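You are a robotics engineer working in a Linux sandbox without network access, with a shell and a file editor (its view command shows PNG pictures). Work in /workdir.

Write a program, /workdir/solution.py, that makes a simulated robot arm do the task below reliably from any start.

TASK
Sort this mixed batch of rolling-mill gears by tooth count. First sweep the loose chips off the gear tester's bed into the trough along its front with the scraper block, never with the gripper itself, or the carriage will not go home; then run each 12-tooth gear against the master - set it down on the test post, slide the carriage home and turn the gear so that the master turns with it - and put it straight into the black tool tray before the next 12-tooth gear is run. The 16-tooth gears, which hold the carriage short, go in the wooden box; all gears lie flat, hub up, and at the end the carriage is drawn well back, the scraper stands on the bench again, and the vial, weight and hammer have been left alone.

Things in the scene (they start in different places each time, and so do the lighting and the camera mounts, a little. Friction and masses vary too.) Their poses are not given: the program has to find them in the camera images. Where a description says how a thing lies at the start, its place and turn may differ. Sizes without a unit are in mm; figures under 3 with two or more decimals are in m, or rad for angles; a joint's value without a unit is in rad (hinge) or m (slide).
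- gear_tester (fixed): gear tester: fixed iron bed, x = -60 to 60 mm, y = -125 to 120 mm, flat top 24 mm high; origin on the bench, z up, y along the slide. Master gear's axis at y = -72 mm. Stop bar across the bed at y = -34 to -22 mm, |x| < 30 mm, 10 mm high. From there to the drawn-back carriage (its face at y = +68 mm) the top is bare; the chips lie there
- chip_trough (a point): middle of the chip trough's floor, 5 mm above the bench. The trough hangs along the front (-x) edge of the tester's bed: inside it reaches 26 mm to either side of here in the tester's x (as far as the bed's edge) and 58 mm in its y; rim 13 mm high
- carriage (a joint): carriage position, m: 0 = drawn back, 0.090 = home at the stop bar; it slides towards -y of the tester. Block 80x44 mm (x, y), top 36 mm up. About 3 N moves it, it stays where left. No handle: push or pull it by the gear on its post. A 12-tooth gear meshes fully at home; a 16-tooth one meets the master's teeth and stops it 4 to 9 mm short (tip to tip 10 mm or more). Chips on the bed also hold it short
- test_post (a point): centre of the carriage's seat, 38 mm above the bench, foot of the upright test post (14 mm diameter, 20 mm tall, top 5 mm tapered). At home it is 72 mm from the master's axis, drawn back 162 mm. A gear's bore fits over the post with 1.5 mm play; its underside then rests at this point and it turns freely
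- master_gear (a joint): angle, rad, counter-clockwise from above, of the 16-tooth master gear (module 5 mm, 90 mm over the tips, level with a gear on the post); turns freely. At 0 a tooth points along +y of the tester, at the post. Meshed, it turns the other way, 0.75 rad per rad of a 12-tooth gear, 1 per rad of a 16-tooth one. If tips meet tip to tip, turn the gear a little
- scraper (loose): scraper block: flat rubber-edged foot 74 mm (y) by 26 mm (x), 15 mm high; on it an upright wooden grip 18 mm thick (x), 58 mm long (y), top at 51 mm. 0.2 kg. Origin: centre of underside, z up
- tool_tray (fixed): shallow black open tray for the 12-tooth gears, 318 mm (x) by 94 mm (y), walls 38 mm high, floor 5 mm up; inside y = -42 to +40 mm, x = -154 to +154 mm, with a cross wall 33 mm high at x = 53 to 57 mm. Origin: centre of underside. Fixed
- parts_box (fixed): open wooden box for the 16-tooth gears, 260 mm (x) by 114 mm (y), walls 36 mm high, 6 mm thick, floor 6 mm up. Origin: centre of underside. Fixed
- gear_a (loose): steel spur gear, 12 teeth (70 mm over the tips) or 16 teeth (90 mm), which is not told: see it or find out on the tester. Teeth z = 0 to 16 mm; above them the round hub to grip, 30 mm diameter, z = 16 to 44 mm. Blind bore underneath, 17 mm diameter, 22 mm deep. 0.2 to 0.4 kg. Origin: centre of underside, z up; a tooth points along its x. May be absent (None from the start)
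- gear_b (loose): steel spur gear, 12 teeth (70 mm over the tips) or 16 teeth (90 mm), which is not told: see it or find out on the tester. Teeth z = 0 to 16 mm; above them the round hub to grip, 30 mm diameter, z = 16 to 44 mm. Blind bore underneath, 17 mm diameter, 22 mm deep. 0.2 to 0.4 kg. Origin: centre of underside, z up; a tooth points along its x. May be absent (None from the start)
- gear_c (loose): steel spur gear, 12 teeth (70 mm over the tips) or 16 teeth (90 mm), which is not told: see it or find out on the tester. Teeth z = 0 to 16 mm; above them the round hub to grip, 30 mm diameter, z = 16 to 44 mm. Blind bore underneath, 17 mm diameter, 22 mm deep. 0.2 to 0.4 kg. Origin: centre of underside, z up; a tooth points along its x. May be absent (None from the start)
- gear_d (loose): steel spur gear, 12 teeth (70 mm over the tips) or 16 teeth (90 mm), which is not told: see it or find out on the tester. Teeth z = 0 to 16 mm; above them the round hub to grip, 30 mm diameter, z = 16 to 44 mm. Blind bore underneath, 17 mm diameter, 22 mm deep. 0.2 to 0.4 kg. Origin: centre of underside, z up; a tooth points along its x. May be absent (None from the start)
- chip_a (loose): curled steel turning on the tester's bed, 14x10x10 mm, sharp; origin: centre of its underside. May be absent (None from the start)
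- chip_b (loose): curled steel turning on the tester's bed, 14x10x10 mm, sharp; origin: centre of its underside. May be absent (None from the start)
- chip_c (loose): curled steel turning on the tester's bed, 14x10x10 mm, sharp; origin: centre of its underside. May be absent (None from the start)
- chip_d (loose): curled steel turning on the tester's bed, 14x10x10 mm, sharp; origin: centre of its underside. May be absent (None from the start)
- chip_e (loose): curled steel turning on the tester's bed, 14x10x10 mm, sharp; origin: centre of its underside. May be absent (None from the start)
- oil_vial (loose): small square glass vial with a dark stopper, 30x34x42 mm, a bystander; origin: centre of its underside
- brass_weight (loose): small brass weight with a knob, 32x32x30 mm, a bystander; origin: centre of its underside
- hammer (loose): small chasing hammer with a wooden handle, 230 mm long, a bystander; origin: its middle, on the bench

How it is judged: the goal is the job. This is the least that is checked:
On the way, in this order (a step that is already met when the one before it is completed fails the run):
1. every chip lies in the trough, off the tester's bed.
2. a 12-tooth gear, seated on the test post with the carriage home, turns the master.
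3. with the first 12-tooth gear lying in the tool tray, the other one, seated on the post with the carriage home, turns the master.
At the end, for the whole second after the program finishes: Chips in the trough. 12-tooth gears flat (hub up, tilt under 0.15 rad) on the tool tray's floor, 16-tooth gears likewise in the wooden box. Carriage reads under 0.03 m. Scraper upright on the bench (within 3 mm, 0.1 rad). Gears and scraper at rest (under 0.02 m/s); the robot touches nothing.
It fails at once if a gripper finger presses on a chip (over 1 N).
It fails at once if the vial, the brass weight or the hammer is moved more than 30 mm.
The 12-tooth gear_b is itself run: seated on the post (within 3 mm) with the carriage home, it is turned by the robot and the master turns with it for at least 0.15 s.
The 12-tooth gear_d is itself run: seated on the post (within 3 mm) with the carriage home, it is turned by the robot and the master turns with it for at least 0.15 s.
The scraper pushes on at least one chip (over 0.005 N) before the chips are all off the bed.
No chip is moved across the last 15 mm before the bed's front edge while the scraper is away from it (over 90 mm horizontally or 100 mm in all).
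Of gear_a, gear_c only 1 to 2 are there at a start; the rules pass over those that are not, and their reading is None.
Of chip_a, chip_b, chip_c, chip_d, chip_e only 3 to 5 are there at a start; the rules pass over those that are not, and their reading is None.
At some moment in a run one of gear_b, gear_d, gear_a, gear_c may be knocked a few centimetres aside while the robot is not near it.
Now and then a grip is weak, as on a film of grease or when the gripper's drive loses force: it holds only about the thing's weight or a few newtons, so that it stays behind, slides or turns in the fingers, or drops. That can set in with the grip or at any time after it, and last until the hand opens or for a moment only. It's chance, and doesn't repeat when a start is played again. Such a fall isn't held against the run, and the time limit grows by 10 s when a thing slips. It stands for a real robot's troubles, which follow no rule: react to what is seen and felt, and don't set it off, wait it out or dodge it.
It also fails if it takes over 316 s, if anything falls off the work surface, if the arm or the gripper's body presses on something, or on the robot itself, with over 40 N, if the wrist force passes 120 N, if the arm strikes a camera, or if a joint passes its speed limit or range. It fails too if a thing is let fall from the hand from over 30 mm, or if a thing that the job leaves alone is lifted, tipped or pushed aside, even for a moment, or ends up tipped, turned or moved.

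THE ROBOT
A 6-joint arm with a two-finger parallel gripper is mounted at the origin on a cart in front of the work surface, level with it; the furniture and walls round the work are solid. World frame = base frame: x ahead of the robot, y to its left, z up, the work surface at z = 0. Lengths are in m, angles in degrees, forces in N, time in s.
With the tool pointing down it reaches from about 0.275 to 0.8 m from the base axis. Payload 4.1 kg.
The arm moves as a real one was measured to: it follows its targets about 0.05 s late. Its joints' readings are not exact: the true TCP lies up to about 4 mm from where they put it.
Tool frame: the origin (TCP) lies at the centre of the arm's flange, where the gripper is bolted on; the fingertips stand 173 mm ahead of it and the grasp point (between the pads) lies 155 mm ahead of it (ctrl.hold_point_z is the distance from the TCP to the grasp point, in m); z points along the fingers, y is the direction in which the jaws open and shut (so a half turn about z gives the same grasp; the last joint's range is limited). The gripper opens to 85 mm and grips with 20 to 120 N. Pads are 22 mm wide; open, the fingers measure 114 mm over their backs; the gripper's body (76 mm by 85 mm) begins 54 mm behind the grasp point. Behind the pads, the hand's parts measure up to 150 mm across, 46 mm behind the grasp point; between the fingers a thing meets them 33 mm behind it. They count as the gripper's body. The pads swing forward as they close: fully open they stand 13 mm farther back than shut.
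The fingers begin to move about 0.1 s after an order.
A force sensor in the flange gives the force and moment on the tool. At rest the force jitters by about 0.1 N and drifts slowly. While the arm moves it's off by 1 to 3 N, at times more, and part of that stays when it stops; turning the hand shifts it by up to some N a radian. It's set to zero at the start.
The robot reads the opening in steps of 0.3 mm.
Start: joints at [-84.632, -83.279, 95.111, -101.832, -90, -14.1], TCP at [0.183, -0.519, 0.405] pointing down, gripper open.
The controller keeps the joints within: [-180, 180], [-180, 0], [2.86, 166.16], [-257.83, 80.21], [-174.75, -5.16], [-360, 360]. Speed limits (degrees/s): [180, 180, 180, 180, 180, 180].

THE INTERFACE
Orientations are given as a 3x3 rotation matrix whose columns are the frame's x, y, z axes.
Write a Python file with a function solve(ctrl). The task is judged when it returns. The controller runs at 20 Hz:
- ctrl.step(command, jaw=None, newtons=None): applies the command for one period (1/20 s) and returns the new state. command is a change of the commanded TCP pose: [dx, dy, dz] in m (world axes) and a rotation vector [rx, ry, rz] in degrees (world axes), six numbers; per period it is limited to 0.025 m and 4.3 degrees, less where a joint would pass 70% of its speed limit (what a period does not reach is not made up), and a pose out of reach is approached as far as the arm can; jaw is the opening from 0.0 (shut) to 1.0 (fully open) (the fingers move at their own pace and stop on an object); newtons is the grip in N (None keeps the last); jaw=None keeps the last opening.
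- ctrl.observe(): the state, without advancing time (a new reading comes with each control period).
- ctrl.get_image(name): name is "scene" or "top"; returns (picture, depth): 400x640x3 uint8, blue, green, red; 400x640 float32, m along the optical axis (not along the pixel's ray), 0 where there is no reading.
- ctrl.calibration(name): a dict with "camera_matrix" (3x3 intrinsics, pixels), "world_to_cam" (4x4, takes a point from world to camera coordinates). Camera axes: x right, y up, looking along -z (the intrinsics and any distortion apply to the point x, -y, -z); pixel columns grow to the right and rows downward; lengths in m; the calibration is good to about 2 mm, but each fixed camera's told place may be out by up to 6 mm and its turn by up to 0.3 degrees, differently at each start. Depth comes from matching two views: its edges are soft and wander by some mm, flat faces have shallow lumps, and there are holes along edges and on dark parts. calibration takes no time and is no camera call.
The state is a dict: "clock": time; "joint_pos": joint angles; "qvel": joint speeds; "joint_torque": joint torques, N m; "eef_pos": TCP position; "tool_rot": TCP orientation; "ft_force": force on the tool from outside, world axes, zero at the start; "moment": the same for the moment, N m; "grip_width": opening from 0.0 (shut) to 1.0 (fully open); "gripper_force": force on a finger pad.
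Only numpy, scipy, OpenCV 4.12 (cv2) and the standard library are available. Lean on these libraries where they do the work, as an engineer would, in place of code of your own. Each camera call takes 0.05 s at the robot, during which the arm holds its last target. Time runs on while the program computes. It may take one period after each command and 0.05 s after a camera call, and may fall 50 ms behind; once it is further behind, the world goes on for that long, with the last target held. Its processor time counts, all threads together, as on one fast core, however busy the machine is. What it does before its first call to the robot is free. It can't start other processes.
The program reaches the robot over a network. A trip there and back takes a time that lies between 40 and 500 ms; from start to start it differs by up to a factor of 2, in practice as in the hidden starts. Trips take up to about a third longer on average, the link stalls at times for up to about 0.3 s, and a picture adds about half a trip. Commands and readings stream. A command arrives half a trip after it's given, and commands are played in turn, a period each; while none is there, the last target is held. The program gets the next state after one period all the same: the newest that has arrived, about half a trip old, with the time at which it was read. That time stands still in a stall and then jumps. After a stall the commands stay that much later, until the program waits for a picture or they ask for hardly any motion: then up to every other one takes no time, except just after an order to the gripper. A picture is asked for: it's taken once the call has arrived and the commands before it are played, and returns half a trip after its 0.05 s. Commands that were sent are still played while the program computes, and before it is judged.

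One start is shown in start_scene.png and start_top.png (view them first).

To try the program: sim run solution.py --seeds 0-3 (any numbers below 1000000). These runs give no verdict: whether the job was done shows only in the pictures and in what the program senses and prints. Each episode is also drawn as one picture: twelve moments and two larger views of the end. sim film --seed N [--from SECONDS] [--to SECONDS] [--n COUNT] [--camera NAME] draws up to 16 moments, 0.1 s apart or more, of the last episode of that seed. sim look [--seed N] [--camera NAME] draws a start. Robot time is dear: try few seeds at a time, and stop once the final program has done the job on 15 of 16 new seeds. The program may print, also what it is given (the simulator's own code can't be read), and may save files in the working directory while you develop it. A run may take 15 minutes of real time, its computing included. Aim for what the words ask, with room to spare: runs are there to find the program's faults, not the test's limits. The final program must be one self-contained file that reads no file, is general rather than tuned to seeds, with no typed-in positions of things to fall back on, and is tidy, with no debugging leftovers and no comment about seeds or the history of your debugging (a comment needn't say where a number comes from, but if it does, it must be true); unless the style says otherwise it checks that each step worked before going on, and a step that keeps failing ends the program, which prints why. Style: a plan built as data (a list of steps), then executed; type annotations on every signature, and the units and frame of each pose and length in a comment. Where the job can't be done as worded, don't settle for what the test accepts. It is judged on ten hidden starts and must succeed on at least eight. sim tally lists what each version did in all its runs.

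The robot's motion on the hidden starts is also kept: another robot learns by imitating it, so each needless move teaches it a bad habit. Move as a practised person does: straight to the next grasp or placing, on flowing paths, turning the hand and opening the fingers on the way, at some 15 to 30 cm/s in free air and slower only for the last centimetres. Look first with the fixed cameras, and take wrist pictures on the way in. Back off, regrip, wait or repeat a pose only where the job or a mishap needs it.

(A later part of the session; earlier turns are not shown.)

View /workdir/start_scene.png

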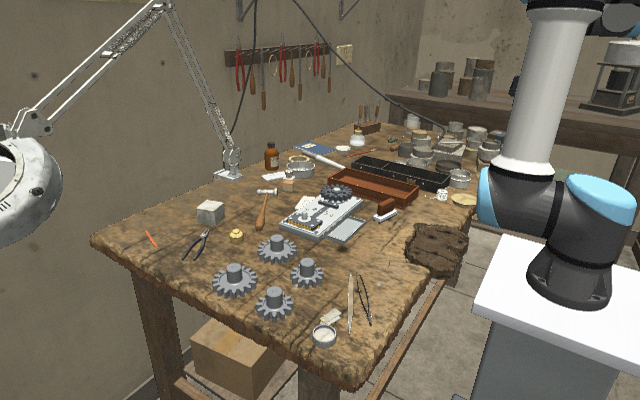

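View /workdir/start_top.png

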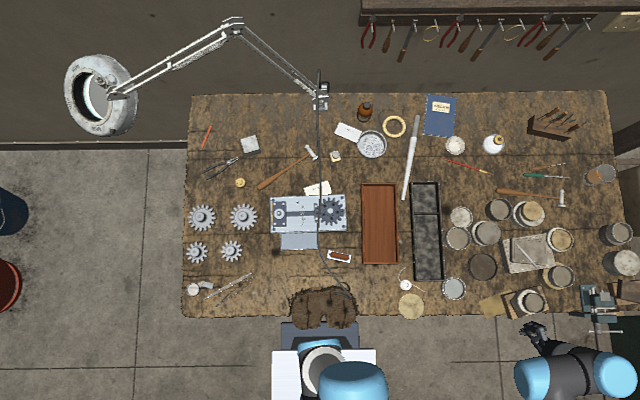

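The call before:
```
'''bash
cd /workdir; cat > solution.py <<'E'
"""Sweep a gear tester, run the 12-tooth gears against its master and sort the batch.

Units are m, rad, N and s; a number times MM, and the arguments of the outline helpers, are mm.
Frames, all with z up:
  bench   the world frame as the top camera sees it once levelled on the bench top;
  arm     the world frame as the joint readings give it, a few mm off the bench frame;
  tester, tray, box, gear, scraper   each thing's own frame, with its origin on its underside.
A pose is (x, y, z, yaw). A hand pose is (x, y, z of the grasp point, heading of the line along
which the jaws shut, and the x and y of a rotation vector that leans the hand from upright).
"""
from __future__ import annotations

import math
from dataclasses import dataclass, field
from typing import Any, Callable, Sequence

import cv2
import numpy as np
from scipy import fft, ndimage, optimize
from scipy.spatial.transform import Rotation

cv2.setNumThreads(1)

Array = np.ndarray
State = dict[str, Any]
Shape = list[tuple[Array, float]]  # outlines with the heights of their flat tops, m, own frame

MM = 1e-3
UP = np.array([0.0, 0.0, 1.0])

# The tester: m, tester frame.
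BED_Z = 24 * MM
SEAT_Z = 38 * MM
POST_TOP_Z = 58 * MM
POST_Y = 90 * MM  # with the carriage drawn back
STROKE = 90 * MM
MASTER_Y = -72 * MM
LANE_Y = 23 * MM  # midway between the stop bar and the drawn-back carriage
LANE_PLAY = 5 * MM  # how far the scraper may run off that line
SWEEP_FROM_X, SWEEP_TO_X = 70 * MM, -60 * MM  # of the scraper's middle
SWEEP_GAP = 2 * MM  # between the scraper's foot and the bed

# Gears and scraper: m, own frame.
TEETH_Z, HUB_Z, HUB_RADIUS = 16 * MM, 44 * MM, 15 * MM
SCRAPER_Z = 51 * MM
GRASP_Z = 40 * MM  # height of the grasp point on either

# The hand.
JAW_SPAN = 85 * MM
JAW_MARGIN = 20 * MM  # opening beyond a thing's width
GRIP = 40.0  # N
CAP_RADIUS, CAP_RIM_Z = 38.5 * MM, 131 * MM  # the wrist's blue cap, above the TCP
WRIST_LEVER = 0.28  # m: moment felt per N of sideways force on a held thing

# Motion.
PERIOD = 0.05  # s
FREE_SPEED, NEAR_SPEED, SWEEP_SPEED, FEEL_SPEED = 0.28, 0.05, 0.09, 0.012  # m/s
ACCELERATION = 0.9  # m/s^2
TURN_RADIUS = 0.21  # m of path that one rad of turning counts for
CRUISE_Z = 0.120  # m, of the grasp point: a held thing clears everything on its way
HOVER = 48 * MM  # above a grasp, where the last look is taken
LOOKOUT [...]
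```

    points = np.stack([np.interp(along, ends, column) for column in corners.T], -1)
    curvature = np.linalg.norm(np.diff(points, 2, axis=0), axis=1) / stride ** 2
    limit = np.where(ends[-1] - along < slow_over, slow, speed) ** 2
    limit[1:-1] = np.minimum(limit[1:-1], 1.5 * ACCELERATION / np.maximum(curvature, 1e-6))
    limit[[0, -1]] = 0
    gain = 2 * ACCELERATION * along
    limit = np.minimum.accumulate(limit - gain) + gain
    limit = np.minimum.accumulate((limit + gain)[::-1])[::-1] - gain
    pace = np.sqrt(np.maximum(limit, 0))
    times = np.r_[0, np.cumsum(2 * stride / (pace[:-1] + pace[1:]))]
    ticks = np.arange(0, times[-1] + 2 * PERIOD, PERIOD)
    progress = ndimage.uniform_filter1d(np.interp(ticks, times, along), 3, mode="nearest")
    return np.stack([np.interp(progress, ends, column) for column in corners.T], -1) / weights


class Arm:
    """Streams hand poses (arm frame) to the controller and watches what comes back."""

    def __init__(self, ctrl: Any) -> None:
        self.ctrl = ctrl
        self.state: State = ctrl.observe()
        self.tcp = np.array(self.state["eef_pos"])  # as commanded
        self.rotation = Rotation.from_matrix(self.state["tool_rot"])
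        jaws = self.state["tool_rot"][:, 1]
        self.hand = np.r_[self.felt_point, math.atan2(jaws[1], jaws[0]), 0, 0]  # as commanded
        self.held: Thing | None = None

    @property
    def felt_point(self) -> Array:
        """The grasp point (m) as last reported."""
        return self.state["eef_pos"] + self.state["tool_rot"][:, 2] * self.ctrl.hold_point_z

    @property
    def opening(self) -> float:
        """Between the pads, m."""
        return self.state["grip_width"] * JAW_SPAN

    @property
    def side_force(self) -> Array:
        """Level force (N) on a held thing, from the moment, which drifts less than the force."""
        moment = self.state["moment"]
        return np.array([-moment[1], moment[0], 0]) / WRIST_LEVER

    def touching(self) -> bool:
        """Whether something bears the hand or its load from below."""
        return bool(self.state["ft_force"][2] > TOUCH)

    def nearest_heading(self, heading: float) -> float:
        """Of the headings that give the same grasp, the one with the least turn."""
        return self.hand[3] + wrap(heading - self.hand[3], np.pi)

    def send(self, hand: Array, opening: float | None = None) -> None:
        """Command a hand pose, and perhaps an opening (m), for one period."""
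        rotation = hand_rotation(hand)
        tcp = hand[:3] - rotation.apply(UP * self.ctrl.hold_point_z)
        turn = (rotation * self.rotation.inv()).as_rotvec(degrees=True)
        jaw = None if opening is None else opening / JAW_SPAN
        self.state = self.ctrl.step(np.r_[tcp - self.tcp, turn], jaw, GRIP)
        self.hand, self.tcp, self.rotation = np.array(hand), tcp, rotation

    def trouble(self) -> str | None:
        if self.held and self.opening < self.held.width - 7 * MM:
            return "it slipped out of the fingers"
        if np.linalg.norm(self.state["ft_force"]) > BUMP:
            return "the hand met something on its way"
        return None

    def follow(self, path: Sequence[Array], speed: float = FREE_SPEED, slow_over: float = 0.0,
               slow: float = NEAR_SPEED, opening: float | None = None,
               until: Callable[[], bool] | None = None, give: float = 0.0) -> bool:
        """Move along a path; True if `until` ended it. `give` (m/s per N) yields sideways."""
        yielded = np.zeros(3)
        for hand in schedule(path, speed, slow_over, slow):
            force = self.side_force
            yielded += give * PERIOD * (force - np.clip(force, -1.0, 1.0))
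            before = self.hand
            self.send(shifted(hand, yielded), opening)
            if until and until():
                self.back_to_reading()
                return True
            if why := self.trouble():
                if np.linalg.norm(self.state["ft_force"]) > BUMP:
                    self.back_to_reading()
                else:
                    self.coast(self.hand - before)
                raise Mishap(why)
        return False

    def move(self, goal: Array, **how: Any) -> bool:
        return self.follow([self.hand, goal], **how)

    def coast(self, stride: Array) -> None:
        """Brake from a motion of `stride` a period."""
        for share in (0.75, 0.5, 0.25):
            self.send(self.hand + share * stride)

    def back_to_reading(self) -> None:
        """Take back the motion commanded beyond the place where a contact was felt."""
        goal = np.r_[self.felt_point, self.hand[3:]]
        count = int(np.linalg.norm(goal - self.hand) / (12 * MM)) + 1
        for hand in np.linspace(self.hand, goal, count + 1)[1:]:
            self.send(hand)

    def hold_until(self, done: Callable[[], bool], seconds: float,
                   opening: float | None = None) -> bool:
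        """Stand still, perhaps working the fingers, until `done` or for so long."""
        for _ in range(round(seconds / PERIOD)):
            if done():
                return True
            self.send(self.hand, opening)
        return done()

    def arrive(self) -> None:
        """Let the readings catch up with the commands."""
        self.hold_until(lambda: np.linalg.norm(self.felt_point - self.hand[:3]) < 0.7 * MM, 0.6)

    def grip(self, thing: Thing) -> None:
        def shut() -> bool:
            return self.state["gripper_force"] > 0.6 * GRIP and self.opening < thing.width + 4 * MM

        if not self.hold_until(shut, 1.5, opening=0.0):
            raise Mishap("the fingers did not close firmly on it")
        if self.opening < thing.width - 5 * MM:
            raise Mishap("the fingers missed it")
        self.held = thing

    def release(self, thing: Thing) -> None:
        self.held = None
        wide = thing.width + JAW_MARGIN
        self.send(self.hand, wide)
        self.hold_until(lambda: self.opening > thing.width + 3 * MM, 1.5, opening=wide)


# ---------------------------------------------------------------- the bench as known

class Bench:
    """Where everything is (bench frame), and how the arm frame lies in it."""

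    def __init__(self, ctrl: Any) -> None:
        self.ctrl = ctrl
        self.top, self.side = Camera(ctrl, "top"), Camera(ctrl, "scene")
        above, aslant = self.top.shoot(), self.side.shoot()
        self.top.level(above)
        self.side.level(aslant)
        self.picture, self.heights = above, HeightMap(above)
        self.sightings: list[tuple[Array, Array]] = []  # TCP x, y (arm frame), and its error

        rough = TESTER_TEMPLATE.find(self.heights.z, "tester")
        self.tester = above.fit(TESTER_EDGES, rough, (7 * MM, 7 * MM, 0, 0.06))
        self.containers = {c.name: find_container(self.heights, c) for c in (TRAY, BOX)}
        self.scraper = Thing("scraper", 0, self.find_scraper(0.0))
        self.gears: list[Thing] = []
        self.clutter: list[Array] = []  # things that only look like a hub
        for hub in self.heights.hubs():
            gear = read_gear(above, hub * [1, 1, 0]) if abs(hub[2]) < 8 * MM else None
            if gear:
                self.gears.append(Thing(f"{gear[0]}-tooth gear {len(self.gears) + 1}", *gear))
            else:
                self.clutter.append(hub)
        counts = [sum(gear.teeth == teeth for gear in self.gears) for teeth in (12, 16)]
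        if counts[0] != 2 or counts[1] not in (1, 2):
            raise Failure(f"saw {counts[0]} 12-tooth and {counts[1]} 16-tooth gears")

        self.carriage = 0.0  # m from drawn back
        self.master = np.r_[to_bench(self.tester, [0, MASTER_Y, SEAT_Z]), 0]
        self.read_tester()
        self.side.align(aslant, np.vstack(
            [placed(GEAR_EDGES[gear.teeth], gear.pose) for gear in self.gears]
            + [placed(SCRAPER_EDGES, self.scraper.pose), placed(MASTER_EDGES, self.master)]))

    @property
    def slide(self) -> Array:
        """Unit vector from drawn back towards home."""
        return spin(self.tester[3]) @ [0, -1, 0]

    def seat(self, carriage: float) -> Array:
        """The test post's foot (m) with the carriage at a position (m)."""
        return to_bench(self.tester, [0, POST_Y - carriage, SEAT_Z])

    def on_post(self, origin: Array) -> bool:
        x, y, z = to_local(self.tester, origin[:3])
        return abs(x) < 6 * MM and -6 * MM < y < POST_Y + 6 * MM and abs(z - SEAT_Z) < 7 * MM

    def arm_error(self, point: Array) -> Array:
        """What takes an arm-frame point near `point` to the bench frame, m."""
        if not self.sightings:
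            return np.zeros(3)
        weights = [(apart(place, point) + 0.05) ** -2 for place, _ in self.sightings]
        return np.average([error for _, error in self.sightings], axis=0, weights=weights)

    def look(self) -> None:
        """Take a top picture; the wrist's blue cap in it tells where the arm really is."""
        self.picture = self.top.shoot()
        self.heights = HeightMap(self.picture)
        state = self.ctrl.observe()
        if state["tool_rot"][2, 2] < -0.9999:
            tcp, colour = state["eef_pos"], self.picture.colour
            blueness = Picture(self.top, colour[..., 0] - colour[..., 2], self.picture.depth)
            cap = blueness.fit(CAP_EDGES, np.r_[tcp, 0], (15 * MM, 15 * MM, 0, 0), steps=11)
            if blueness.contrast(CAP_EDGES, cap[None])[0] > 20:
                self.sightings.append((tcp[:2], cap[:3] - tcp))

    def find_scraper(self, z: float) -> Array:
        """Pose of the scraper standing at height z (m) in the last top picture."""
        rough = SCRAPER_TEMPLATE.find(np.maximum(self.heights.z - z, 0), "scraper") + [0, 0, z, 0]
        return self.picture.fit(SCRAPER_EDGES, rough, (6 * MM, 6 * MM, 0, 0.2), steps=9)

    def read_tester(self) -> None:
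        """Update the master's yaw and the bare carriage's place, where the last picture shows."""
        if self.heights.shows(self.master, 45 * MM):
            self.master = self.picture.fit_yaw(MASTER_EDGES, self.master, 16)
        if self.heights.shows(self.seat(self.carriage), 40 * MM):
            places = np.arange(0, STROKE + MM, 0.5 * MM)
            poses = self.tester + np.outer(places, np.r_[self.slide, 0])
            self.carriage = float(places[np.argmax(self.picture.contrast(CARRIAGE_EDGES, poses))])

    def chips_on_bed(self) -> Array:
        """Tester-frame points (m) where the last top picture shows chips on the bed."""
        return find_specks(self.picture, self.tester, np.arange(-54, 55, 1.5) * MM,
                           np.arange(-16, 62, 1.5) * MM, BED_Z)

    def chips_in_trough(self) -> Array:
        return find_specks(self.picture, self.tester, np.arange(-105, -66, 1.5) * MM,
                           np.arange(-18, 82, 1.5) * MM, 10 * MM)

    def others(self, thing: Thing) -> list[Thing]:
        return [other for other in (*self.gears, self.scraper) if other is not thing]

    def locate(self, gear: Thing, within: float) -> bool:
        """Find a gear in the last top picture, within a distance (m) of its last pose."""
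        hubs = [hub for hub in self.heights.hubs() if apart(hub, gear.pose) < within
                and all(apart(hub, other.pose) > 30 * MM for other in self.others(gear))
                and all(np.linalg.norm(hub - known) > 12 * MM for known in self.clutter)]
        for hub in sorted(hubs, key=lambda hub: apart(hub, gear.pose)):
            if self.heights.shows(hub, 28 * MM) and self.measure(gear, hub):
                return True
        return False

    def measure(self, gear: Thing, hub: Array) -> bool:
        """Set a gear's pose and lean from the hub seen at a rough origin (m), if it is that."""
        floor = self.floor_under(hub)
        if abs(hub[2] - floor) < 6 * MM:
            if seen := read_gear(self.picture, np.r_[hub[:2], floor]):
                if seen[0] == gear.teeth:
                    gear.pose, gear.lean = seen[1], np.zeros(2)
                    gear.home = gear.pose.copy() if floor == 0 else gear.home
                return seen[0] == gear.teeth
        origin, lean = fit_leaning_gear(self.heights.points, hub, gear.teeth)
        gear.pose, gear.lean = np.r_[origin, 0], lean
        if self.on_post(origin) or np.linalg.norm(lean) < 0.12:
            floor = SEAT_Z if self.on_post(origin) else self.floor_under(origin)
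            pose = np.r_[origin[:2], floor if abs(origin[2] - floor) < 6 * MM else origin[2], 0]
            span = (4 * MM, 4 * MM, 0, np.pi / gear.teeth)
            gear.pose = self.picture.fit(GEAR_EDGES[gear.teeth], pose, span, steps=9)
            gear.lean = np.zeros(2)
        return True

    def floor_under(self, point: Array) -> float:
        """Height (m) of the fixed flat surface at a point."""
        for container in (TRAY, BOX):
            local = to_local(self.containers[container.name], point[:3])
            if (abs(local[:2]) < container.shape[0][0][2]).all():
                return container.floor_z
        x, y, _ = to_local(self.tester, point[:3])
        return BED_Z if abs(x) < 60 * MM and -125 * MM < y < 120 * MM else 0.0

    def lies_stowed(self, gear: Thing) -> bool:
        """Whether a gear's last seen pose is flat on its container's floor."""
        container = gear.container
        local = to_local(self.containers[container.name], gear.pose[:3])
        room = gear.radius - 5 * MM
        return bool((local[:2] > container.inside[0] + room).all()
                    and (local[:2] < container.inside[1] - room).all()
                    and abs(local[2] - container.floor_z) < 3 * MM and not gear.lean.any())

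    def free_slot(self, gear: Thing) -> Array:
        """The place (m) on its container's floor with room for a gear, the usual ones first."""
        container = gear.container
        pose, (low, high) = self.containers[container.name], container.inside
        margin = gear.radius + 6 * MM
        for x in (*container.slots, low[0] + margin, high[0] - margin):
            slot = to_bench(pose, [x, (low[1] + high[1]) / 2, container.floor_z])
            if all(apart(slot, other.pose) > margin + other.radius for other in self.others(gear)):
                return slot
        raise Failure(f"there is no room left in the {container.name}")

    def recheck_from_side(self, gear: Thing) -> None:
        """Follow a gear on the bench that was knocked aside, when the arm hides it from above."""
        picture = self.side.shoot()
        points = picture.cloud().reshape(-1, 3)
        points = points[(abs(points[:, 2] - 41 * MM) < 6 * MM)]
        points = points[np.hypot(*(points[:, :2] - gear.pose[:2]).T) < 0.09]
        for other in (*(other.pose for other in self.others(gear)), *self.clutter):
            points = points[np.hypot(*(points[:, :2] - other[:2]).T) > 25 * MM]
        if len(points) < 25:
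            raise Mishap("it is no longer where it was seen")
        crowd = (np.linalg.norm(points[:, None, :2] - points[:, :2], axis=-1) < 17 * MM)
        hub = points[crowd[np.argmax(crowd.sum(axis=1))], :2].mean(axis=0)
        if apart(hub, gear.pose) > 7 * MM:
            span = (7 * MM, 7 * MM, 0, np.pi / gear.teeth)
            gear.pose = picture.fit(GEAR_EDGES[gear.teeth], np.r_[hub, 0, 0], span, steps=11)
            gear.home = gear.pose.copy()
            print(f"{gear.name}: followed to where it was knocked")


# ---------------------------------------------------------------- the steps

class Worker:
    """The steps of the job. Each starts and ends at rest and raises Mishap if it did not work."""

    def __init__(self, ctrl: Any) -> None:
        self.arm = Arm(ctrl)
        self.bench = Bench(ctrl)
        self.rest = self.arm.hand.copy()  # the start pose: the arm hides nothing from there
        self.swept = False
        self.seated = False  # the held gear is on the post
        self.twist = 0.0  # the held thing's yaw less the hand's heading
        self.drawn_back = self.arm.hand  # hand pose at which the seated gear is drawn back

    def hand_for(self, origin: Array, heading: float, lean: Sequence[float] = (0, 0)) -> Array:
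        """The hand pose (arm frame) that holds a thing with its origin there (bench frame)."""
        point = origin[:3] + Rotation.from_rotvec([*lean, 0]).apply(GRASP_Z * UP)
        return np.r_[point - self.bench.arm_error(point), heading, lean]

    def held_pose(self) -> Array:
        """The bench-frame pose of a thing that sits in the upright hand as it was gripped."""
        point = self.arm.hand[:3]
        return np.r_[point + self.bench.arm_error(point) - GRASP_Z * UP,
                     self.arm.hand[3] + self.twist]

    def over_to(self, goal: Array, clear_goal: float) -> list[Array]:
        """The way from here to a hand pose, coming straight down from a height (m)."""
        hand = self.arm.hand
        clear = max(hand[2] + 25 * MM, 85 * MM) if hand[2] < CRUISE_Z - 15 * MM else 0.0
        return arch(hand, goal, clear, clear_goal)

    def mesh_yaw(self) -> float:
        """A bench-frame yaw at which a 12-tooth gear slides into the master's teeth."""
        towards_post = self.bench.tester[3] + np.pi / 2
        master = wrap(self.bench.master[3] - towards_post, np.pi / 8)
        return towards_post + np.pi + np.pi / 12 - master / 0.75

    def grasp_heading(self, thing: Thing) -> float:
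        """The heading that needs least turning later and leaves the fingers room."""
        if not thing.teeth:
            return self.arm.nearest_heading(thing.pose[3])
        if thing.lean.any():
            wanted = math.atan2(thing.lean[1], thing.lean[0]) + np.pi / 2
        elif thing.teeth == 12 and not thing.tested:
            wanted = (self.bench.tester[3] + TEST_HEADING
                      - wrap(self.mesh_yaw() - thing.pose[3], np.pi / 6))
        else:
            wanted = self.bench.containers[thing.container.name][3] + STOW_HEADING
        reach = (thing.width + JAW_MARGIN) / 2 + np.array([4, 10, 17]) * MM
        fingers = np.array([[side * x, y, 0] for side in (-1, 1) for x in reach
                            for y in (-13 * MM, 0, 13 * MM)])
        headings = wanted + np.radians([0, -30, 30, -60, 60, 90])
        poses = np.array([[*thing.pose[:3], heading] for heading in headings])
        under = HeightMap.read(self.bench.heights.z, spread(poses, fingers)).max(axis=1)
        room = thing.pose[2] + 27 * MM
        return self.arm.nearest_heading(headings[np.argmin(np.maximum(under, room))])

    def pick(self, thing: Thing) -> None:
        """Come over a thing, look once more, and grip it."""
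        arm, bench = self.arm, self.bench
        heading = self.grasp_heading(thing)
        axis = Rotation.from_rotvec([*thing.lean, 0]).apply(UP)
        hover = shifted(self.hand_for(thing.pose, heading, thing.lean), HOVER * axis)
        arm.follow(self.over_to(hover, hover[2]), opening=thing.width + JAW_MARGIN)
        if thing.teeth and thing.pose[2] == 0:
            bench.recheck_from_side(thing)
            heading = self.grasp_heading(thing)
        bench.look()
        self.confirm_stowed()
        grasp = self.hand_for(thing.pose, heading, thing.lean)
        above = shifted(grasp, HOVER * axis)
        path = [*bend(arm.hand, above, shifted(grasp, 30 * MM * axis)), grasp]
        if arm.follow(path if apart(arm.hand, above) > 6 * MM else [arm.hand, grasp],
                      speed=0.15, slow_over=6 * MM, until=arm.touching):
            raise Mishap("the fingers came down on something")
        arm.grip(thing)
        self.twist = thing.pose[3] - heading
        self.seated = bool(thing.teeth) and bench.on_post(thing.pose)
        if self.seated:
            bench.carriage = POST_Y - to_local(bench.tester, thing.pose[:3])[1]
            self.drawn_back = shifted(arm.hand, -bench.carriage * bench.slide)

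    def set_down(self, thing: Thing, origin: Array, heading: float) -> None:
        """Carry the held thing to a place (m, bench frame) and lower it until it stands there."""
        arm = self.arm
        goal = shifted(self.hand_for(origin, heading), -0.5 * MM * UP)
        arm.follow(self.over_to(goal, goal[2] + 45 * MM), slow_over=12 * MM, until=arm.touching)
        arm.arrive()
        if arm.hand[2] - goal[2] > 22 * MM:
            raise Mishap("it came down on something")
        thing.pose, thing.lean = np.r_[origin[:3], heading + self.twist], np.zeros(2)

    def sweep(self, scraper: Thing) -> None:
        """Draw the scraper across the bed and stand it back on the bench, until the bed is bare."""
        arm, bench = self.arm, self.bench
        lane = LANE_Y
        for _ in range(4):
            if not self.swept:
                self.stroke(lane)
            self.set_down(scraper, scraper.home, arm.nearest_heading(scraper.home[3]))
            if self.swept:
                return
            bench.look()
            left = bench.chips_on_bed()
            if not len(left):
                if not len(bench.chips_in_trough()):
                    raise Failure("the bed is bare but the trough shows no chips")
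                self.swept = True
                return
            print("chips are left on the bed: sweeping again")
            lane = LANE_Y + np.clip(left[:, 1].mean() - LANE_Y, -LANE_PLAY, LANE_PLAY)
        raise Failure("chips stay on the bed however it is swept")

    def stroke(self, lane: float) -> None:
        """One pass from the bed's back edge over its front edge, at y = lane (m, tester frame)."""
        arm, tester = self.arm, self.bench.tester
        heading = arm.nearest_heading(tester[3])
        start, end = (self.hand_for(to_bench(tester, [x, lane, BED_Z + SWEEP_GAP]), heading)
                      for x in (SWEEP_FROM_X, SWEEP_TO_X))
        if arm.follow(self.over_to(start, start[2] + 30 * MM), slow_over=10 * MM,
                      until=arm.touching):
            raise Mishap("it hangs low in the fingers")
        arm.move(end, speed=SWEEP_SPEED, slow_over=40 * MM)

    def put_away(self, scraper: Thing) -> None:
        """Let go of the scraper where the sweep has left it standing."""
        self.arm.release(scraper)
        scraper.stowed = True
        self.follow_gears()

    def seat(self, gear: Thing) -> None:
        """Lower the gear over the post, turned so that its teeth will meet the master's gaps."""
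        arm, bench = self.arm, self.bench
        if gear.tested or self.seated:
            return
        heading = arm.nearest_heading(bench.tester[3] + TEST_HEADING)
        heading += wrap(self.mesh_yaw() - self.twist - heading, np.pi / 6)
        goal = self.hand_for(bench.seat(bench.carriage), heading)
        depth = POST_TOP_Z - SEAT_Z
        arm.follow(self.over_to(goal, goal[2] + depth + 8 * MM), slow_over=depth + 4 * MM,
                   slow=0.03, until=arm.touching)
        arm.arrive()
        if arm.hand[2] - goal[2] > 3 * MM:
            self.seated = abs(self.held_height(gear) - SEAT_Z) < 5 * MM
            raise Mishap("it sits low in the fingers" if self.seated else "it missed the post")
        self.seated = True
        self.drawn_back = shifted(arm.hand, -bench.carriage * bench.slide)

    def held_height(self, gear: Thing) -> float:
        """Height (m) of the held gear's underside, as the side camera sees it."""
        picture, pose = self.bench.side.shoot(), self.held_pose() - [0, 0, 10 * MM, 0]
        span = (0, 0, 15 * MM, np.pi / gear.teeth)
        return float(picture.fit(GEAR_EDGES[gear.teeth], pose, span, steps=21)[2])

    def travel(self) -> float:
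        """How far the hand has taken the seated gear from drawn back, m."""
        return float((self.arm.felt_point - self.drawn_back[:3]) @ self.bench.slide)

    def slide_home(self, gear: Thing) -> None:
        """Push the carriage by the gear until it is felt at the stop bar."""
        arm, slide = self.arm, self.bench.slide
        if gear.tested:
            return
        heading = arm.hand[3] + wrap(self.mesh_yaw() - self.twist - arm.hand[3], np.pi / 6)
        for nudge in np.radians([0, 8, -8, 15]):
            goal = shifted(self.drawn_back, (STROKE + 7 * MM) * slide)
            goal[3] = heading + nudge
            turned = np.r_[arm.hand[:3] + 0.3 * (goal[:3] - arm.hand[:3]), goal[3:]]
            stopped = arm.follow([arm.hand, turned, goal], speed=0.1, slow_over=12 * MM,
                                 slow=FEEL_SPEED, until=lambda: -arm.side_force @ slide > HOME_PUSH)
            if not stopped:
                raise Mishap("the stop bar was not felt")
            if self.travel() > STROKE - 1 * MM:
                return
            print(f"{gear.name}: the carriage stops short, turning the gear a little")
            arm.move(shifted(arm.hand, -8 * MM * slide), speed=NEAR_SPEED)
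        raise Mishap("the carriage does not go home")

    def turn(self, gear: Thing) -> None:
        """Turn the meshed gear about the post."""
        if not gear.tested:
            self.arm.move(self.arm.hand + [0, 0, 0, TEST_TURN, 0, 0], speed=0.16, give=0.2 * MM)

    def draw_back(self, gear: Thing) -> None:
        """Pull the carriage back by the gear, and see that the master has turned with it."""
        arm, bench = self.arm, self.bench
        if not self.seated:
            return
        back = (self.drawn_back[:3] - arm.hand[:3]) @ bench.slide
        arm.move(shifted(arm.hand, back * bench.slide), speed=0.15, slow_over=4 * MM)
        picture = bench.side.shoot()
        expected = np.r_[bench.seat(0.0), self.held_pose()[3]]
        seen = picture.fit(GEAR_EDGES[gear.teeth], expected, (8 * MM, 8 * MM, 0, np.pi / 12), 9)
        before = bench.master[3]
        bench.master = picture.fit_yaw(MASTER_EDGES, bench.master, 16)
        gear.pose, bench.carriage = seen, 0.0
        if apart(seen, expected) > 6 * MM or abs(wrap(seen[3] - expected[3], np.pi / 6)) > 0.14:
            raise Mishap("it has shifted in the fingers")
        if not gear.tested:
            if abs(wrap(bench.master[3] - before + 0.75 * TEST_TURN, np.pi / 8)) > 0.12:
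                raise Mishap("the master did not turn with it")
            gear.tested = True

    def stow(self, gear: Thing) -> None:
        """Lay the gear on the floor of its tray or box."""
        arm, bench = self.arm, self.bench
        heading = arm.nearest_heading(bench.containers[gear.container.name][3] + STOW_HEADING)
        self.seated = False
        self.set_down(gear, bench.free_slot(gear), heading)
        arm.release(gear)
        gear.stowed, gear.confirmed = True, False
        if not all(other.stowed for other in bench.gears):
            bench.look()
            self.follow_gears()

    def follow_gears(self) -> None:
        """Update the tester and the gears still to be sorted from the last top picture."""
        bench = self.bench
        bench.read_tester()
        for gear in bench.gears:
            if not gear.stowed:
                bench.locate(gear, 0.09)

    def confirm_stowed(self) -> None:
        """Check in the last top picture the things put away since they were last seen."""
        bench = self.bench
        for thing in (bench.scraper, *bench.gears):
            if not thing.stowed or thing.confirmed or not bench.heights.shows(thing.pose, 30 * MM):
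                continue
            if thing.teeth:
                thing.confirmed = bench.locate(thing, 0.06) and bench.lies_stowed(thing)
            else:
                grip = to_bench(thing.pose, [[0, y * MM, 0] for y in range(-18, 19, 3)])
                top = np.median(HeightMap.read(bench.heights.z, grip))
                thing.confirmed = abs(top - SCRAPER_Z) < 9 * MM
            if not thing.confirmed:
                thing.stowed = False
                raise Mishap("it does not lie as it was put down", thing)

    def stand_aside(self, spot: Array) -> None:
        """Withdraw the hand until the top camera sees a spot (m) and all to the left of it."""
        radius = math.hypot(spot[0], spot[1])
        bearing = math.atan2(spot[1], spot[0]) - 0.16 / radius
        radius = float(np.clip(radius, 0.42, 0.52))
        goal = np.r_[radius * math.cos(bearing), radius * math.sin(bearing), LOOKOUT_Z,
                     self.arm.hand[3], 0, 0]
        self.arm.follow(self.over_to(goal, 0.0))
        self.bench.look()

    def inspect(self, _: Thing | None) -> None:
        """Draw away and see that everything is where it belongs."""
        bench = self.bench
        things = (bench.scraper, *bench.gears)
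        self.stand_aside(min((t.pose for t in things), key=lambda p: math.atan2(p[1], p[0])))
        for thing in bench.gears:
            thing.confirmed = False
        self.confirm_stowed()
        if not all(thing.confirmed for thing in things):
            self.arm.follow(self.over_to(self.rest_pose(), 0.0))
            bench.look()
            self.confirm_stowed()
        bench.read_tester()
        if bench.carriage > 20 * MM:
            raise Failure("the carriage is not drawn back")

    def rest_pose(self) -> Array:
        return np.r_[self.rest[:3], self.arm.hand[3], 0, 0]

    def recover(self, thing: Thing) -> None:
        """After a mishap: free the hand safely, stand aside and find the thing again."""
        arm, bench = self.arm, self.bench
        arm.hold_until(lambda: False, 0.3)
        if arm.held and arm.opening > thing.width - 7 * MM and not self.seated:
            try:
                self.set_down(thing, thing.home, arm.nearest_heading(thing.home[3] - self.twist))
            except Mishap as mishap:
                print(f"{thing.name}: {mishap}")
        spot = thing.pose if thing.stowed or not arm.held else self.held_pose()
        arm.release(thing)
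        self.seated = thing.stowed = thing.confirmed = False
        thing.pose = spot.copy()
        self.stand_aside(spot)
        if not self.find_again(thing):
            arm.follow(self.over_to(self.rest_pose(), 0.0))
            bench.look()
            if not self.find_again(thing):
                raise Failure(f"the {thing.name} is lost, or lies so that it cannot be gripped")

    def find_again(self, thing: Thing) -> bool:
        bench = self.bench
        if thing.teeth:
            for other in bench.gears:
                if other is not thing and bench.heights.shows(other.pose, 30 * MM):
                    bench.locate(other, 0.05)
            if not bench.locate(thing, 0.6):
                return False
        else:
            for z in (0.0, BED_Z):
                try:
                    pose = bench.find_scraper(z)
                except Failure:
                    continue
                if bench.floor_under(pose) == z:
                    thing.pose = pose
                    break
            else:
                return False
        if not bench.on_post(thing.pose):
            bench.read_tester()
        elif bench.heights.shows(bench.master, 45 * MM):
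            bench.master = bench.picture.fit_yaw(MASTER_EDGES, bench.master, 16)
        return True


# ---------------------------------------------------------------- the plan

@dataclass(frozen=True)
class Step:
    action: Callable[[Worker, Any], None]
    thing: Thing | None


def make_plan(bench: Bench) -> list[Step]:
    """Scraper first, then the 12-tooth gears, then the rest; of each kind the nearest first."""
    actions = {
        0: (Worker.pick, Worker.sweep, Worker.put_away),
        12: (Worker.pick, Worker.seat, Worker.slide_home, Worker.turn, Worker.draw_back,
             Worker.stow),
        16: (Worker.pick, Worker.stow),
    }
    things = sorted((bench.scraper, *bench.gears),
                    key=lambda thing: (thing.teeth, apart(thing.pose, bench.tester)))
    return [*(Step(action, thing) for thing in things for action in actions[thing.teeth]),
            Step(Worker.inspect, None)]


def execute(worker: Worker, plan: list[Step]) -> None:
    """Run the steps in order; after a mishap, go back to picking up the thing it befell."""
    index = 0
    while index < len(plan):
        step = plan[index]
        index += 1
        if step.thing and step.thing.stowed:
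            continue
        try:
            step.action(worker, step.thing)
        except Mishap as mishap:
            thing = mishap.thing or step.thing
            if thing is None:
                raise
            print(f"{thing.name}: {mishap} (during {step.action.__name__})")
            thing.mishaps += 1
            if thing.mishaps > MAX_MISHAPS:
                raise Failure(f"the {thing.name} keeps going wrong: {mishap}") from mishap
            worker.recover(thing)
            index = next(i for i, earlier in enumerate(plan) if earlier.thing is thing)


def solve(ctrl: Any) -> None:
    try:
        worker = Worker(ctrl)
        execute(worker, make_plan(worker.bench))
    except (Failure, Mishap) as failure:
        print(f"Stopped: {failure}.")
    else:
        print("Done: bed swept, 12-tooth gears run, all gears sorted.")
E
cat > off1.py <<'E'
import pickle,time,sys
import solution as S, numpy as np, cv2
np.set_printoptions(precision=1,suppress=True,linewidth=200)
class C:
    hold_point_z=.1547
    def __init__(s,d): s.d=d
    def calibration(s,n): return s.d[n+'_cal']
    def get_image(s,n): return s.d[n][K]
    def observe(s): return s.d['state']
k=np.array([1e3,1e3,1e3,57.3])
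for s in range(16):
  d=pickle.load(open(f'data/s{s}.pkl','rb'));K=0;t=time.process_time()
  b=S.Bench(C(d));t=time.process_time()-t
  K=1;b2=S.Bench(C(d))
  print(s,f'{t:.2f}',b.tester*k,'car',b.carriage,'m',(b.master*k)[3].round(1),[(v*k) for v in b.containers.values()],b.scraper.pose*k,[g.teeth for g in b.gears],len(b.clutter),len(b.chips_on_bed()),len(b.chips_in_trough()))
  print('    rep',(b.tester-b2.tester)*k,[(v-w)*k for v,w in zip(b.containers.values(),b2.containers.values())],(b.side.origin-b2.side.origin)*1e3, [round(b.picture.ripple(g.pose[:3],g.teeth)[0],2) for g in b.gears], round(max(b.picture.ripple(h*[1,1,0],n)[0] for h in b.clutter for n in(12,16)),2))
  K=0;p=b.side.shoot()
  print('    side',[((p.fit(S.GEAR_EDGES[g.teeth],g.pose,(.004,.004,0,.05))-g.pose)*k)[[0,1,3]] for g in b.gears],'master',((p.fit_yaw(S.MASTER_EDGES,b.master,16)-b.master)*k)[3].round(1),((p.fit(S.MASTER_EDGES,b.master,(.004,.004,0,.05))-b.master)*k))
  for g in b.gears: b.recheck_from_side(g)
  o=[]
  for pic,sl in((b.picture,np.s_[160*6:295*6,175*6:470*6]),(p,np.s_[150*6:330*6,175*6:470*6])):
    big=cv2.resize(d[pic.camera.name][0][0],None,fx=6,fy=6,interpolation=cv2.INTER_CUBIC)
    E=np.vstack([S.placed(S.TESTER_EDGES,b.tester),S.placed(S.MASTER_EDGES,b.master),S.placed(S.SCRAPER_EDGES,b.scraper.pose)]+[S.placed(S.GEAR_EDGES[g.teeth],g.pose) for g in b.gears]+[S.placed(c.walls,b.containers[c.name]+[0,0,.037,0]) for c in(S.TRAY,S.BOX)])
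    for u in pic.camera.project(E[:,:3]): cv2.circle(big,tuple(np.round((u+.5)*6-.5).astype(int)),1,(0,0,255),-1)
    for u in pic.camera.project(S.to_bench(b.tester,b.chips_on_bed())): cv2.circle(big,tuple(np.round((u+.5)*6-.5).astype(int)),1,(0,200,0),-1)
    o.append(big[sl])
  cv2.imwrite(f'o{s}.png',np.vstack(o))
E
python3 off1.py
```

View /workdir/o5.png

```text
0 0.50 [547.   39.3   0.    3.3] car 0.001 m -9.8 [array([ 487. , -171.7,    0. ,   -0.8]), array([ 544., -333.,    0.,    0.])] [441.7 -39.    0.   14.9] [12, 12, 16, 16] 27 81 0
    rep [-0.2  0.2  0.  -0.1] [array([0. , 0.3, 0. , 0.1]), array([0., 0., 0., 0.])] [ 0.1  0.4 -0.6] [0.18, 0.17, 0.19, 0.19] 0.04
    side [array([ 0.1,  0. , -0.5]), array([0.5, 0.2, 0.4]), array([ 0.1, -0.3, -0.1]), array([ 0. , -0.1, -0.1])] master 1.5 [1.3 2.8 0.  4. ]
12-tooth gear 1: followed to where it was knocked
1 0.82 [576.9  31.    0.   -2.1] car 0.0005 m -1.4 [array([ 545.2, -320.5,    0. ,    1.2]), array([ 535.2, -191.8,    0. ,  358.4])] [443.3 -53.2   0.  167.9] [12, 12, 16, 16] 30 148 44
    rep [ 0.   0.2  0.  -0.1] [array([1.7, 0.5, 0. , 0. ]), array([ -1.1,   0.2,   0. , 180.1])] [-0.3 -0.1  0.1] [0.17, 0.14, 0.16, 0.14] 0.03
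    side [array([-0.4,  0.8, -0.3]), array([ 0.1, -0.8,  0. ]), array([0. , 0.3, 0. ]), array([-0.2, -0.3, -0.2])] master -0.5 [ 0.1  4.   0.  -0.6]
2 0.71 [555.1  46.2   0.    1.1] car 0.001 m 5.6 [array([ 534. , -327.2,    0. ,    1.8]), array([ 549.5, -186.3,    0. ,  358.4])] [428.1 -62.6   0.   21.1] [16, 12, 12, 16] 35 114 0
    rep [-0.2  0.   0.  -0.1] [array([ 0.7,  0. ,  0. , -0.5]), array([-0.5, -0.3,  0. ,  0.1])] [0.3 0.4 0.1] [0.19, 0.21, 0.17, 0.17] 0.04
    side [array([-0.2,  0.5,  0.2]), array([ 0.5, -0.3,  0.1]), array([0., 0., 0.]), array([-0.7,  0.2,  0. ])] master 1.7 [0.  3.  0.  0.1]
Traceback (most recent call last):
  File "/workdir/off1.py", line 14, in <module>
    K=1;b2=S.Bench(C(d))
           ~~~~~~~^^^^^^
  File "/workdir/solution.py", line 671, in __init__
    raise Failure(f"saw {counts[0]} 12-tooth and {counts[1]} 16-tooth gears")
solution.Failure: saw 1 12-tooth and 2 16-tooth gears
```

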